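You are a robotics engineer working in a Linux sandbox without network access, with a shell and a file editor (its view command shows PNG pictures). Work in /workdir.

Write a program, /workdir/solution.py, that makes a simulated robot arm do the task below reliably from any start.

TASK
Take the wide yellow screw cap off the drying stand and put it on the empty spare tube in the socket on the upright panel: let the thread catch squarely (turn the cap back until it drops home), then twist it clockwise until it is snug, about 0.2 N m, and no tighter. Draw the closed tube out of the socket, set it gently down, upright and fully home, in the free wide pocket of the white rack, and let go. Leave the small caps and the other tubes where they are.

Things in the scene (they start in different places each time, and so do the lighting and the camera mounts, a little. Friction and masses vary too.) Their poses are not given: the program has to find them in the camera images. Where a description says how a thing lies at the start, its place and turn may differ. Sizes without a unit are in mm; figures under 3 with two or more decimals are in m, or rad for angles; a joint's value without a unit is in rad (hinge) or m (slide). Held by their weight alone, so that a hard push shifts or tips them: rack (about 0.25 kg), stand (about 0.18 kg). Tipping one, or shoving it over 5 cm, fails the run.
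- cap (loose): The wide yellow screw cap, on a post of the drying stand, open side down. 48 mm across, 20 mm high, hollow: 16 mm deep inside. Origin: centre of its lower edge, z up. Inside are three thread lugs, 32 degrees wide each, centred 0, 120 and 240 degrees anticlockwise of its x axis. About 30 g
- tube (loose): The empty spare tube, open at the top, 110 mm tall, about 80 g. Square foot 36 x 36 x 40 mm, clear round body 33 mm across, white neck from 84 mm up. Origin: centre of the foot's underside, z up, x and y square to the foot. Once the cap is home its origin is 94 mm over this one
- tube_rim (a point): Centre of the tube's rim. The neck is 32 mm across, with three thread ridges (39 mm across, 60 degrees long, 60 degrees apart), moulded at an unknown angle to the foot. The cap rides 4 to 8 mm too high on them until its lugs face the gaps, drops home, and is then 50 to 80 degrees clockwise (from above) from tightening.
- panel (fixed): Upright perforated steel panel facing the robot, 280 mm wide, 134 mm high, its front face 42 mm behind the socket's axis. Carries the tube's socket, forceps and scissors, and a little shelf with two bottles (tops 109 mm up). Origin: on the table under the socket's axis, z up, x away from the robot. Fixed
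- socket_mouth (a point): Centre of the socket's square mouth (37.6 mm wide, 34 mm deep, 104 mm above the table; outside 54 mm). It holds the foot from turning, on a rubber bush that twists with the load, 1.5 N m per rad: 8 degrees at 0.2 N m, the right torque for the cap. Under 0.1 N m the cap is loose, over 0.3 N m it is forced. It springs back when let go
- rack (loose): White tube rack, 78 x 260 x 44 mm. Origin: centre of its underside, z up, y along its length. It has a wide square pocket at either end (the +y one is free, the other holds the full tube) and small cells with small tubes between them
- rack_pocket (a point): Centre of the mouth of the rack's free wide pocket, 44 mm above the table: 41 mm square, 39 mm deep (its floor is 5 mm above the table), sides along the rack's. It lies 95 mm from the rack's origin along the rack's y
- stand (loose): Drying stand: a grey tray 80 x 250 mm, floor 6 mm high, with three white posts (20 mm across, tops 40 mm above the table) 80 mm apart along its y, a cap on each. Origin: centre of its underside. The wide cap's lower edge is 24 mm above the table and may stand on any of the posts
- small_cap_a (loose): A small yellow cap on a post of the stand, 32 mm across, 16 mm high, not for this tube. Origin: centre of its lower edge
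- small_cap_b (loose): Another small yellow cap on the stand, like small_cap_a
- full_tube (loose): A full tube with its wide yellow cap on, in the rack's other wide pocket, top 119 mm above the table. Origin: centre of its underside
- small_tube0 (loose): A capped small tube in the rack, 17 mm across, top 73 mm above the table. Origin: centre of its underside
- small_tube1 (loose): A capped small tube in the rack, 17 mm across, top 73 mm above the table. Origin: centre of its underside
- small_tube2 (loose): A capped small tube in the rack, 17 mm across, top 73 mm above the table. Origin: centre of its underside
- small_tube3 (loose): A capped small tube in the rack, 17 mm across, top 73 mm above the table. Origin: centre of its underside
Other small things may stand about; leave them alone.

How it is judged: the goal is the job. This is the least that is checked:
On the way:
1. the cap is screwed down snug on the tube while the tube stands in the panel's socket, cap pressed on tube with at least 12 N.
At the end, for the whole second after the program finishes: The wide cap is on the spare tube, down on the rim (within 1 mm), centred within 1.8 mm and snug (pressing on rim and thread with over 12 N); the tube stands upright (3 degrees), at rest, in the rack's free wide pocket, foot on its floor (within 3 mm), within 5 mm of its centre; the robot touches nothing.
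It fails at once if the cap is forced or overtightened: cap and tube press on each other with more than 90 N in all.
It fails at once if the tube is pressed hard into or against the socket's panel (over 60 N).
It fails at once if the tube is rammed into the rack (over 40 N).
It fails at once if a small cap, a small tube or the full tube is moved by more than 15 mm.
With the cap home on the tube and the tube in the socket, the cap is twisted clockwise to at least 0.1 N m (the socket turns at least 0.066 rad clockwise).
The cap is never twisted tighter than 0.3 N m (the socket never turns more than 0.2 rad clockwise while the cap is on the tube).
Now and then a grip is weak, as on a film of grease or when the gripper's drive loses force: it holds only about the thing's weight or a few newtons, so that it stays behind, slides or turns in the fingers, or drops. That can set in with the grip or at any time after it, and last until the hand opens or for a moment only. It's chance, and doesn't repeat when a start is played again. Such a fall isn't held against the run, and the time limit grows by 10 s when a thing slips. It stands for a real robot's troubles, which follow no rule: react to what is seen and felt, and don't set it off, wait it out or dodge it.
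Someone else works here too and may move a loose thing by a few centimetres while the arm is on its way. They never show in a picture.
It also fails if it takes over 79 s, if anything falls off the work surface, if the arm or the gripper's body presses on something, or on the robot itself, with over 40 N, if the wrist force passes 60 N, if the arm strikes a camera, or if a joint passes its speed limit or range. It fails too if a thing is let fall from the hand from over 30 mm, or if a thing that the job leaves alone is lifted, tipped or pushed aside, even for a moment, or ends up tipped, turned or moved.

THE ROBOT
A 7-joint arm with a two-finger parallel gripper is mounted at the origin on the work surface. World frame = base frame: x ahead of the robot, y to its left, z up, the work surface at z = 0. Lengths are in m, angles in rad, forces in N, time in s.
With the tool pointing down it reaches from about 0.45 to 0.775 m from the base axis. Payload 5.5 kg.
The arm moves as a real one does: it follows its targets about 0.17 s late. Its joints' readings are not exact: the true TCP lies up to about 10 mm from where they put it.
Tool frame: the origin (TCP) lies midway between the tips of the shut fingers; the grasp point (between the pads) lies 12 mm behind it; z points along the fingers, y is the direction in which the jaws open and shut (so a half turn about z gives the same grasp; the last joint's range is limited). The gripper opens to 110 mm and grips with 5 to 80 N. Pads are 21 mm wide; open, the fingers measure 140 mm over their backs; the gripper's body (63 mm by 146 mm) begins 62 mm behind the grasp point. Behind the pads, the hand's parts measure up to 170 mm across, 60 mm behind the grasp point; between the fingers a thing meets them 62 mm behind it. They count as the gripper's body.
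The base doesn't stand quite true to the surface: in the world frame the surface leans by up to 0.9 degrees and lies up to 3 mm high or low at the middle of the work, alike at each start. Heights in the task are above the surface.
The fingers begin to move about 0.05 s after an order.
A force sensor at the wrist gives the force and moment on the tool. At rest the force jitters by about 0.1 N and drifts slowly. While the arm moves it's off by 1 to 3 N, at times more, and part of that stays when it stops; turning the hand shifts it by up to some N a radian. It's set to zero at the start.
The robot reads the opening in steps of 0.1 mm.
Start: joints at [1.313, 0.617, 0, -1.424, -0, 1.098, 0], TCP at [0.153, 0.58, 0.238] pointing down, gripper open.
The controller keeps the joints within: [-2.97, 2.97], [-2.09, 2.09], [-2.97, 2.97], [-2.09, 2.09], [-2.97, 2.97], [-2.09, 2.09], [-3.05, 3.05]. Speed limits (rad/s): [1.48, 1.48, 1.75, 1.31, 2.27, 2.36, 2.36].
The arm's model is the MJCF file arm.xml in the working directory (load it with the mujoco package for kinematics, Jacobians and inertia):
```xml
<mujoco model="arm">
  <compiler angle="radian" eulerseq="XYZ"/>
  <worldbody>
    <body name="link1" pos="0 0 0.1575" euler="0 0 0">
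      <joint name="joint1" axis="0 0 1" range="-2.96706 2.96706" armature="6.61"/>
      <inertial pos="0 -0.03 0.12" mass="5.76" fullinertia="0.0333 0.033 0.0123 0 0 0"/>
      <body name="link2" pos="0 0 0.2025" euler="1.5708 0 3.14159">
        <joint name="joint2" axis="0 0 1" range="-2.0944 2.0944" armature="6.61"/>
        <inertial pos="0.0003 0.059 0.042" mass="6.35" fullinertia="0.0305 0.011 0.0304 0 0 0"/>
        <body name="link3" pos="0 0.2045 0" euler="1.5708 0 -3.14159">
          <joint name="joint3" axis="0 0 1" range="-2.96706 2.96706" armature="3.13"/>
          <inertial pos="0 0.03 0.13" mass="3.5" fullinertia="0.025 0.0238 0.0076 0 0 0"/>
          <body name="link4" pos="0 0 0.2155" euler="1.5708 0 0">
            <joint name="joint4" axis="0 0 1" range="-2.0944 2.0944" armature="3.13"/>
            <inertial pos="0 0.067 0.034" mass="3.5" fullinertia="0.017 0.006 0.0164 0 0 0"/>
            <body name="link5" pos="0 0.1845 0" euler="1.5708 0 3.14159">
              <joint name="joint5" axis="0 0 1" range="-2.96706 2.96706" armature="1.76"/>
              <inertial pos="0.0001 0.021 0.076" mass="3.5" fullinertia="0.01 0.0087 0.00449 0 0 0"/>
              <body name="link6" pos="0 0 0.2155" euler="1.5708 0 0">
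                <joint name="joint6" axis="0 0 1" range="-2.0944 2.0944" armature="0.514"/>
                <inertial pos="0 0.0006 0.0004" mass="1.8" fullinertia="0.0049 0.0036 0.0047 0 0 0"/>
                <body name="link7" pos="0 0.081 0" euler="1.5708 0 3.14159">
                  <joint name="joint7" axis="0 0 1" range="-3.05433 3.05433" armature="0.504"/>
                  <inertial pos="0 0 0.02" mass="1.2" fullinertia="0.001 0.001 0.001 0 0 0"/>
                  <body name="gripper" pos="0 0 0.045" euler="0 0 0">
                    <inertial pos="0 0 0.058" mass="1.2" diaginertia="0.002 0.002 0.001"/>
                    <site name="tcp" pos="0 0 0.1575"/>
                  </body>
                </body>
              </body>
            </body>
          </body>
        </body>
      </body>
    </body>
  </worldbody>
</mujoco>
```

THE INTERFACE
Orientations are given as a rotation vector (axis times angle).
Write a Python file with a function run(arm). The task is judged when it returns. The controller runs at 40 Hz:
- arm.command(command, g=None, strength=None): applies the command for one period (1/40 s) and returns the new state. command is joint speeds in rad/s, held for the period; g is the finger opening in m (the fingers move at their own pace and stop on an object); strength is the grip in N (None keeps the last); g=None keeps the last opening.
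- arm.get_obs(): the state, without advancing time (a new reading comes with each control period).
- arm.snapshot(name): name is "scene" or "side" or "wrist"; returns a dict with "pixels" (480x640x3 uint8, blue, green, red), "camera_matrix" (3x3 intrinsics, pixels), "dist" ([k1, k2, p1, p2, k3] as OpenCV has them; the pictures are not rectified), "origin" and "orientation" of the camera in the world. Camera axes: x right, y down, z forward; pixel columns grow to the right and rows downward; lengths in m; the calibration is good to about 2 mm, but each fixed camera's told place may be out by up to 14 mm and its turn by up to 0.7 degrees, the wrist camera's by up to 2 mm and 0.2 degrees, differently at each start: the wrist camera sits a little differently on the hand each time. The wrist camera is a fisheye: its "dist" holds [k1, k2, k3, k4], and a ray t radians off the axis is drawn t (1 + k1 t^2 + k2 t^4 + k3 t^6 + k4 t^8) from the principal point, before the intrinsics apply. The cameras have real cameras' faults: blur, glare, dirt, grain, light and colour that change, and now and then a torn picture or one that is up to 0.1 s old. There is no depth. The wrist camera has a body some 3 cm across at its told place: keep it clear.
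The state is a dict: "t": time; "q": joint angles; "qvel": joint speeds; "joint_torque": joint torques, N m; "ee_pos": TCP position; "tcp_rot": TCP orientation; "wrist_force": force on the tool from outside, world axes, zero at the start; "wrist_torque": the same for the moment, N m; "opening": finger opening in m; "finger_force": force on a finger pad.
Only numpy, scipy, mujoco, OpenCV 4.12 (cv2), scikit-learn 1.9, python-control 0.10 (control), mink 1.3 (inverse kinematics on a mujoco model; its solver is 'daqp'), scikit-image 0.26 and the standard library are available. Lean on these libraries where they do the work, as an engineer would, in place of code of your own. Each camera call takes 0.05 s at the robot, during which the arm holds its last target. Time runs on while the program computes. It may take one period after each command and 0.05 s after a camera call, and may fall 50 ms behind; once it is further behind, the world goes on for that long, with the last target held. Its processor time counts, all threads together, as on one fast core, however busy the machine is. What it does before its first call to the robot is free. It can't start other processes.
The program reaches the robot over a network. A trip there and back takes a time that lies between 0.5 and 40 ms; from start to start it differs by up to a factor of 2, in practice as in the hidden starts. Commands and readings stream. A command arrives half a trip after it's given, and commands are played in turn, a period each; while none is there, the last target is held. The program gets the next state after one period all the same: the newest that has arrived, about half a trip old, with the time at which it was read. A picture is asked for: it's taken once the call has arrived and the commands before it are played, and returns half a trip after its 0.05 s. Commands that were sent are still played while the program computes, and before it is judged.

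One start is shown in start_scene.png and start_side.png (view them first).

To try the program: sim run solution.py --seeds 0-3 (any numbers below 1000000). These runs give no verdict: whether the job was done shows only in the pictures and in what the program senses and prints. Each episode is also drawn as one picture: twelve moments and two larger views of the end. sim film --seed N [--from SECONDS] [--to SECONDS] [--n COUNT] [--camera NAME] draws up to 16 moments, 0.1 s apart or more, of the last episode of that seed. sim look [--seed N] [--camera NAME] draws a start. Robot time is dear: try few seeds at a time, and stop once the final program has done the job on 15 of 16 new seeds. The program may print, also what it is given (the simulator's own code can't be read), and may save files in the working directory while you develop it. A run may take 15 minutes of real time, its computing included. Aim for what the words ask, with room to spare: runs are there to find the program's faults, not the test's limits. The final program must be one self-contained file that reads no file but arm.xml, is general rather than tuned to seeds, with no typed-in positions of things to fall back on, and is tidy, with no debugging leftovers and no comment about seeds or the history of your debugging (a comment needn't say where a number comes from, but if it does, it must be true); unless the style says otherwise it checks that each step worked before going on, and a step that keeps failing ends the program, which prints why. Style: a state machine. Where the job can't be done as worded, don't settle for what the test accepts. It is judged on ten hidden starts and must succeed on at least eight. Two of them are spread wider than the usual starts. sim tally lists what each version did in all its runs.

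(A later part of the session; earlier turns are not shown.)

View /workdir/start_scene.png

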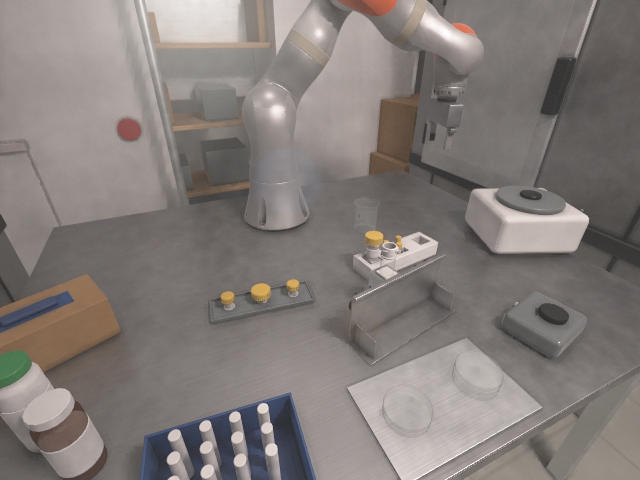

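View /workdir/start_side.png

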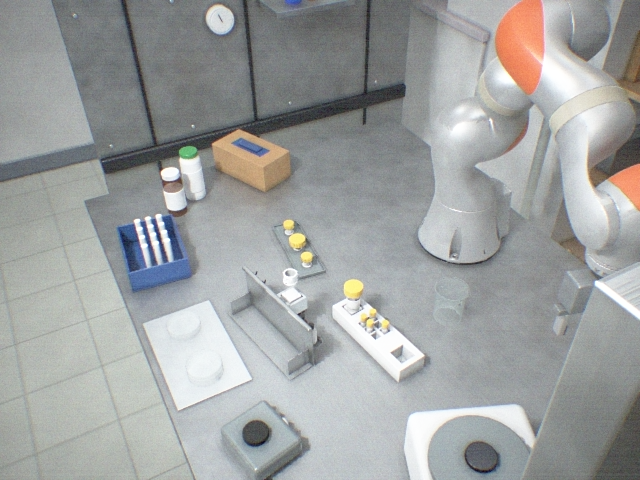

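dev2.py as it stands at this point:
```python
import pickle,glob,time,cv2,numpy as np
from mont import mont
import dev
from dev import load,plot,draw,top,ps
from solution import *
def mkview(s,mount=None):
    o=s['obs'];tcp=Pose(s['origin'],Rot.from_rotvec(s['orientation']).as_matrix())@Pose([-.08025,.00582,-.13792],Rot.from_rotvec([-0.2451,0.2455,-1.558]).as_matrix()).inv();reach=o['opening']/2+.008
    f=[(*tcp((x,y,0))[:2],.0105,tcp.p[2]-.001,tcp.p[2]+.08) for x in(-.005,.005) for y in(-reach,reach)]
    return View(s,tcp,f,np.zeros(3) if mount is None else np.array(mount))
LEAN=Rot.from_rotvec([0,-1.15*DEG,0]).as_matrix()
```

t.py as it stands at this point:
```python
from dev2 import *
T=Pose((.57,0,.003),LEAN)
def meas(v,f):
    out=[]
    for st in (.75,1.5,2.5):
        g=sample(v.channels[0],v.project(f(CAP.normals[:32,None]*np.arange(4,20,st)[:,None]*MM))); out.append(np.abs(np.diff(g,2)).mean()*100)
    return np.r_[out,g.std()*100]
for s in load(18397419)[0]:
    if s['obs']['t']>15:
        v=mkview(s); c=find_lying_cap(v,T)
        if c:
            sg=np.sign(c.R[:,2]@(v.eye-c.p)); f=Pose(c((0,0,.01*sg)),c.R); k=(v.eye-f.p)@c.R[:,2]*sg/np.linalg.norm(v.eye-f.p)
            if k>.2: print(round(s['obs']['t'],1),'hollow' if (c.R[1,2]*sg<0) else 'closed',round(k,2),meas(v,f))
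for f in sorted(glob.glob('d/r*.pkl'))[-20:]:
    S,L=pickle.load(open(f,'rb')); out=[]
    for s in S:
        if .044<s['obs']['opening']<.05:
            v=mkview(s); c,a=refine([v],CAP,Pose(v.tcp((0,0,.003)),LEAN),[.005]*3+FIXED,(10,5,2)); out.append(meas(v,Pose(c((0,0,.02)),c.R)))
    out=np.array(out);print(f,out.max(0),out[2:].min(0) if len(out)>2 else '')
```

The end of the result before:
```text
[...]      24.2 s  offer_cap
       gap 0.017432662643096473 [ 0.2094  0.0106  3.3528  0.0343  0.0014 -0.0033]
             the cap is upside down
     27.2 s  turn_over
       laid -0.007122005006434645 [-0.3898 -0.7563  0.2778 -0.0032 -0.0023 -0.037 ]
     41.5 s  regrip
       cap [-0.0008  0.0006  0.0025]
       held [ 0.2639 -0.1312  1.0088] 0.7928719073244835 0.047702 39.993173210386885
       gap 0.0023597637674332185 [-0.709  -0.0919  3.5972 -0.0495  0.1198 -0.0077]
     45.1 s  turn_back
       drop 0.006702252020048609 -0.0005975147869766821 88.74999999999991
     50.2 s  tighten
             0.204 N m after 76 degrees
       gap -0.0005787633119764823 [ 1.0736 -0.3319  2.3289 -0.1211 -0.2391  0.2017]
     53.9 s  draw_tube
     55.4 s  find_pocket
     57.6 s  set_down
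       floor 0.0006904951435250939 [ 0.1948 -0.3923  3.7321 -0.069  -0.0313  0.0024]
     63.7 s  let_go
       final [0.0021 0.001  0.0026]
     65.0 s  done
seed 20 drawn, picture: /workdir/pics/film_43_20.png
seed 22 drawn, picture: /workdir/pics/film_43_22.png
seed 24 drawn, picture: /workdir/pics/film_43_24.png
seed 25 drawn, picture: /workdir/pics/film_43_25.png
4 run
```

```bash
cd /workdir; sim film --seed 22 --from 31 --to 46 --n 16 --camera side; cat > t.py <<'E'
from dev2 import *
S,L=load(18807535); ims=[]
near=None
for s in S:
    if 32.5<s['obs']['t']<35.5:
        v=mkview(s); x,y,z=v.tcp((0,0,.001)); v.blockers+=[(x,y,.026,z,z+.02),(x,y,.024,z-.094,z)]
        G=search(v,RACK,np.array([x,y,.046]),.08,np.arange(-24,25,2)*DEG,3)
        F=[refine([v],RACK,Pose(g.p,LEAN@g.R),[.005,.005,.004,.002,.002,.05]) for g in G]
        print(round(s['obs']['t'],1),[(ps(f[0]),round(f[1],2)) for f in F])
        ims.append(draw(v,RACK,max(F[:2],key=lambda f:f[1])[0],k=1.5))
cv2.imwrite('m.png',mont(ims[1::2][:4],2))
plot(load(18807363)[1],29,45)
E
python t.py
```

View /workdir/m.png

View /workdir/m2.png

```text
picture: /workdir/pics/part_1_22.png
32.9 [('[ 372.85 -227.47   45.92] tilt [-1.15 -0.04] yaw 15.05', np.float64(0.89)), ('[ 372.85 -227.45   45.86] tilt [-1.15 -0.04] yaw 15.05', np.float64(0.89)), ('[ 351.09 -146.3    45.5 ] tilt [-1.15 -0.04] yaw 15.03', np.float64(0.45))]
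33.5 [('[ 372.03 -227.87   45.05] tilt [-1.15 -0.02] yaw 14.99', np.float64(0.66)), ('[ 365.81 -204.47   44.93] tilt [-1.15  0.01] yaw 15.02', np.float64(0.56)), ('[ 359.01 -179.03   45.  ] tilt [-1.15 -0.02] yaw 15.01', np.float64(0.53))]
34.0 [('[ 371.95 -228.05   45.25] tilt [-1.14  0.01] yaw 15.06', np.float64(0.67)), ('[ 365.81 -204.69   45.97] tilt [-1.16  0.04] yaw 14.90', np.float64(0.58)), ('[ 365.66 -204.78   45.16] tilt [-1.15  0.  ] yaw 15.10', np.float64(0.61))]
34.8 [('[ 372.63 -226.86   45.64] tilt [-1.15 -0.01] yaw 15.10', np.float64(0.89)), ('[ 348.8  -137.75   45.21] tilt [-1.15  0.01] yaw 15.05', np.float64(0.42)), ('[ 365.41 -199.88   45.2 ] tilt [-1.15  0.  ] yaw 15.08', np.float64(0.64))]
35.3 [('[ 372.98 -226.98   47.1 ] tilt [-1.15 -0.04] yaw 15.03', np.float64(0.86)), ('[ 390.38 -222.53   48.37] tilt [-1.15  0.01] yaw 13.38', np.float64(0.36)), ('[ 357.27 -231.21   40.44] tilt [-1.15  0.  ] yaw 23.50', np.float64(0.35))]
```

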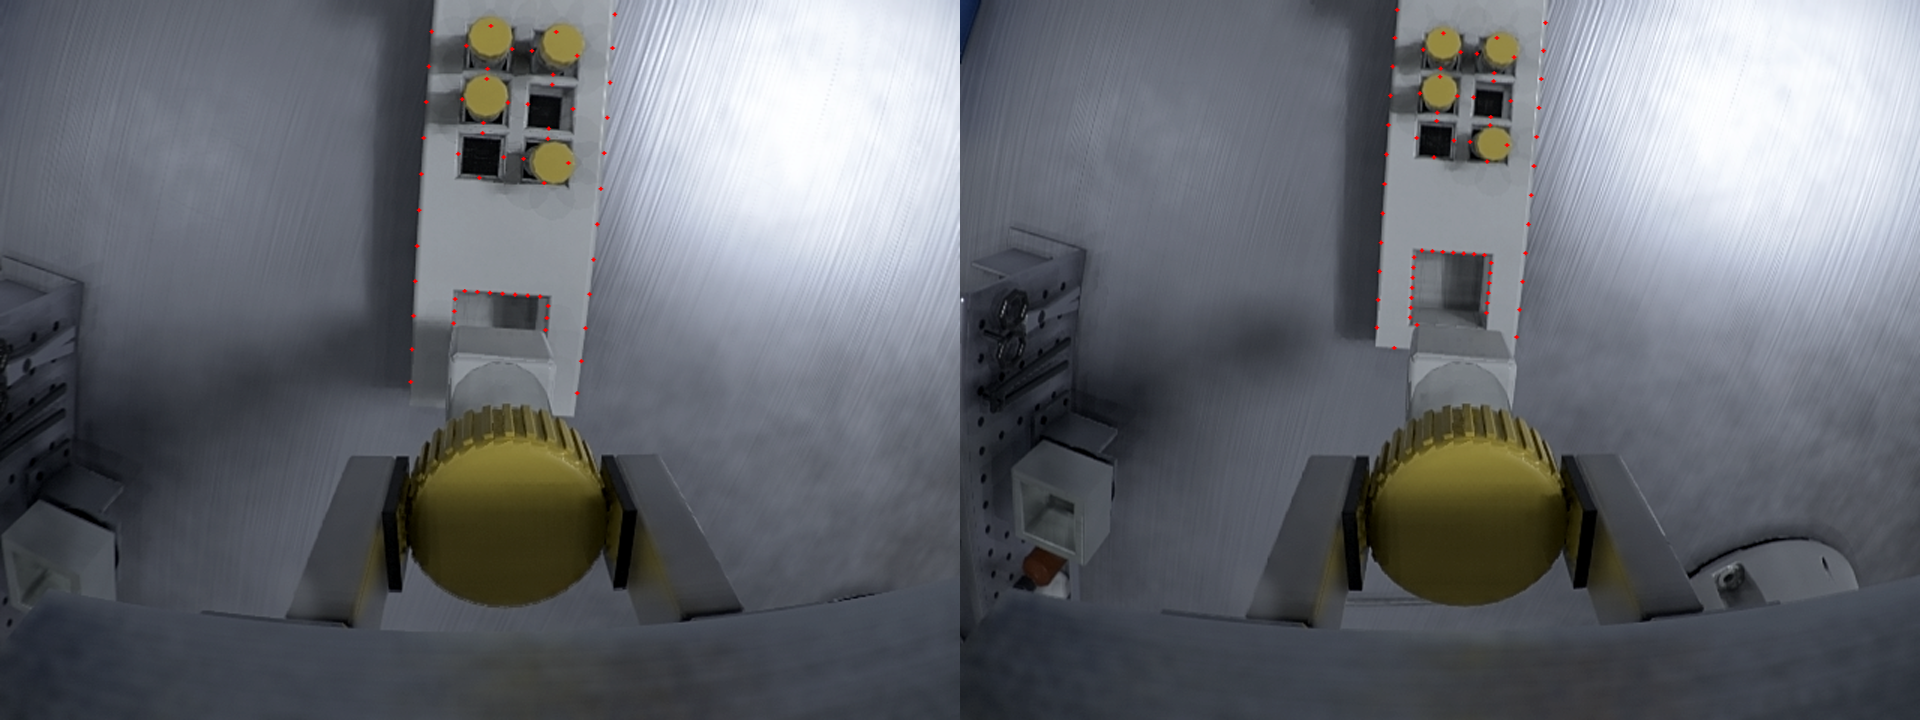

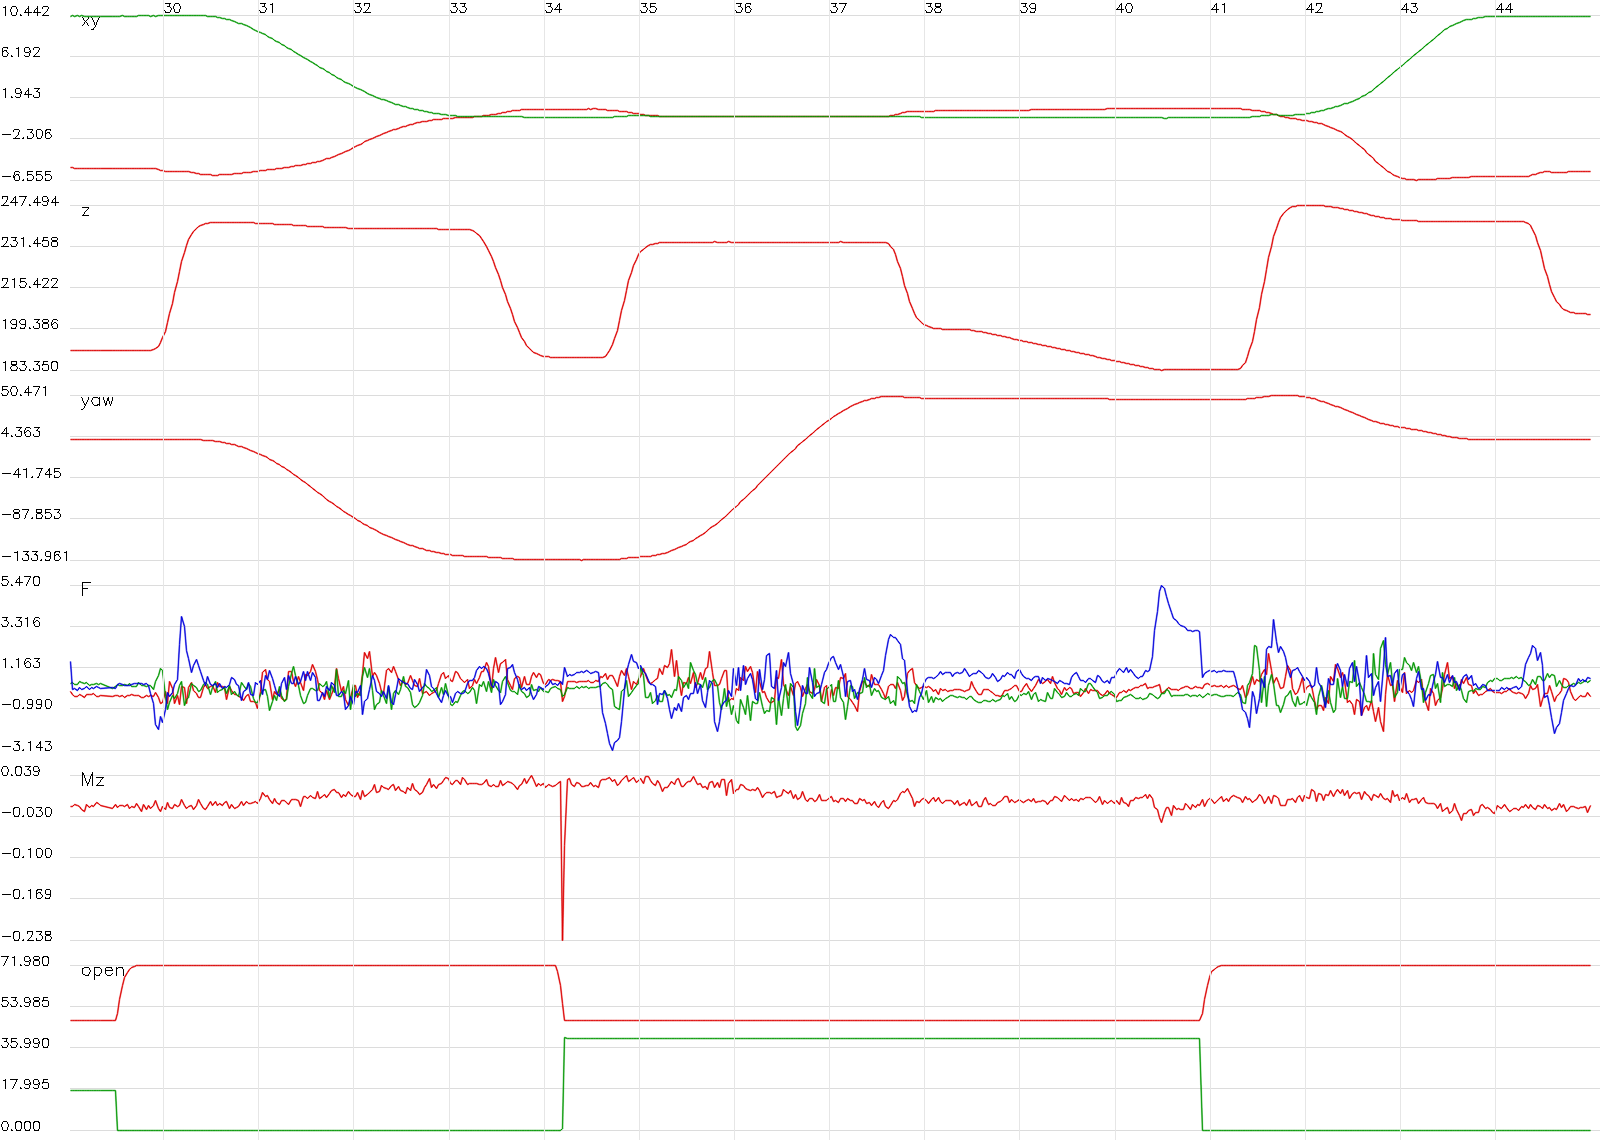

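```bash
cd /workdir; cat > t.py <<'E'
from dev2 import *
S,L=load(18807363)
cv2.imwrite('m.png',mont([cv2.normalize(s['pixels'],None,0,255,cv2.NORM_MINMAX) for s in S if 28<s['obs']['t']<48][-5:]+[cv2.resize(cv2.imread('pics/part_1_22.png'),(640,480))],3))
E
python t.py
```

View /workdir/m.png

View /workdir/pics/part_1_22.png

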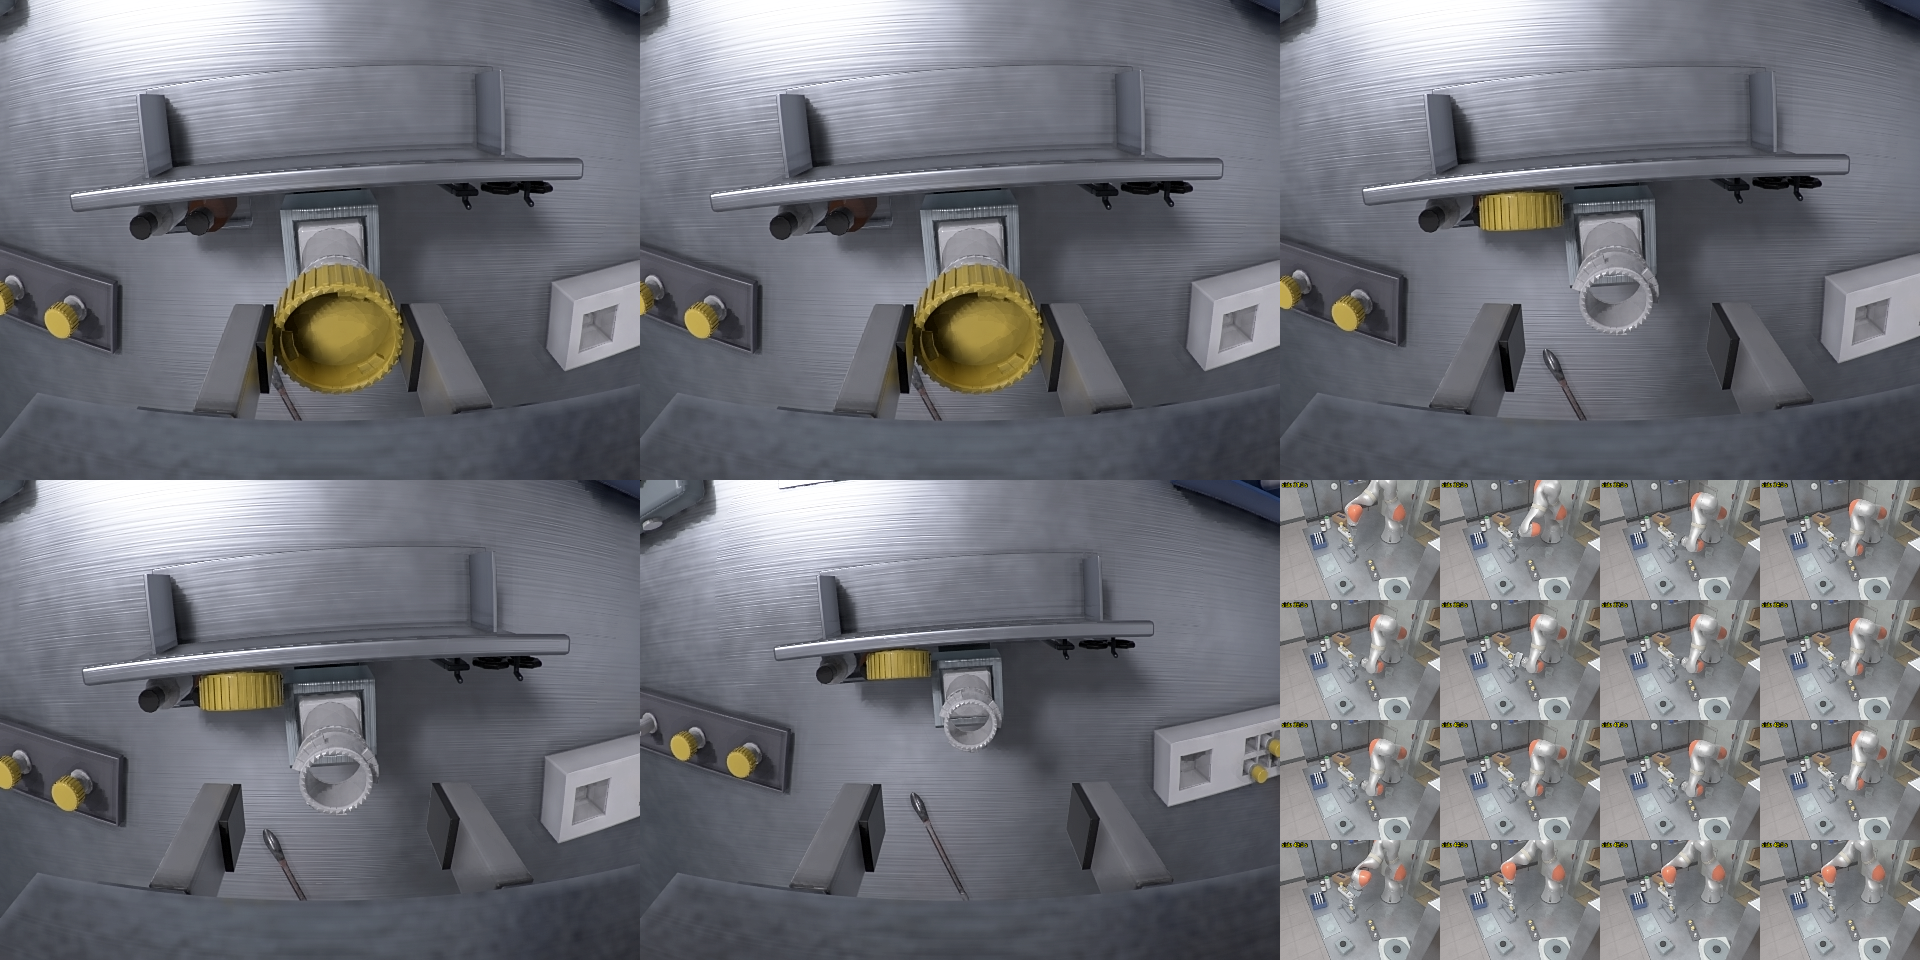

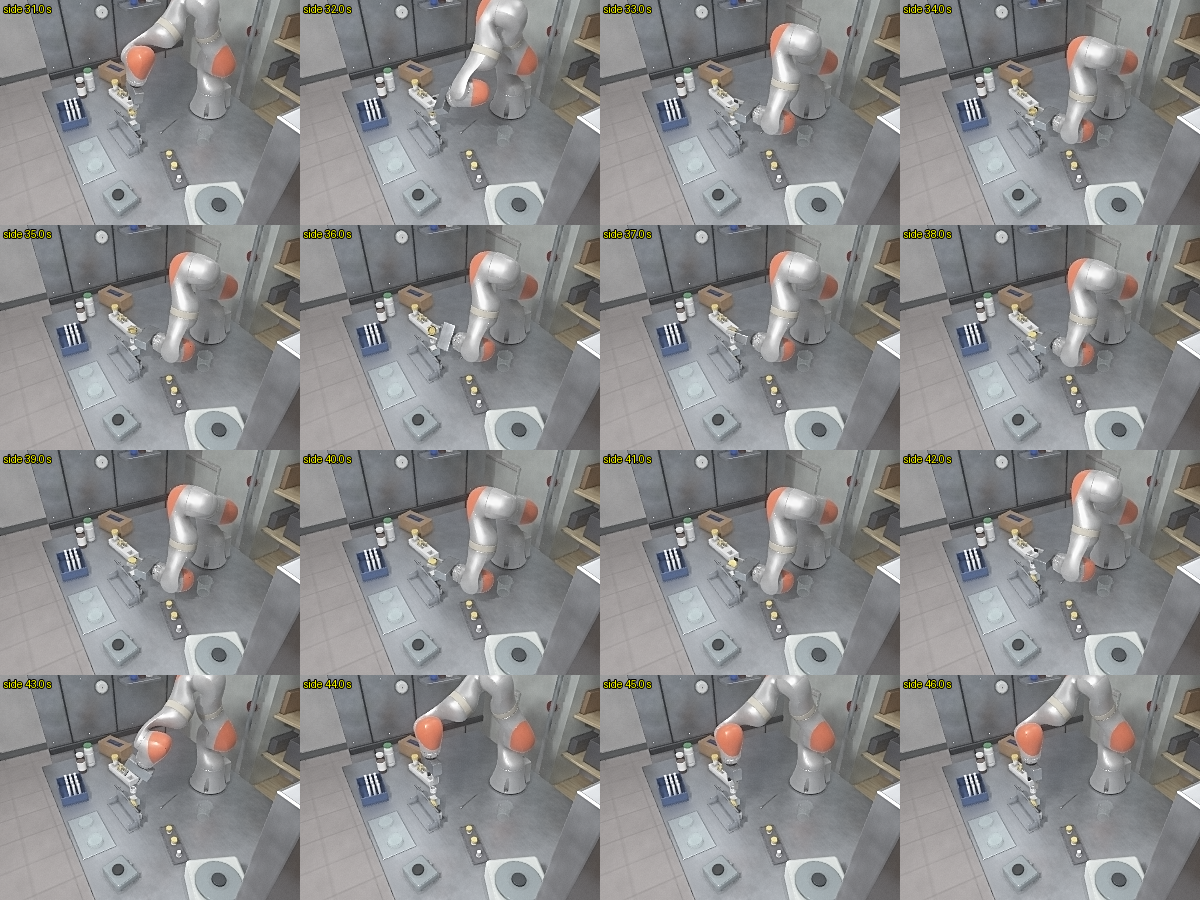

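```bash
cd /workdir; sim film --seed 22 --from 40.4 --to 42 --n 16 --camera wrist;  sim film --seed 22 --from 33.4 --to 35 --n 8 --camera wrist
```

```text
picture: /workdir/pics/part_2_22.png
picture: /workdir/pics/part_3_22.png
```

View /workdir/pics/part_2_22.png

View /workdir/pics/part_3_22.png

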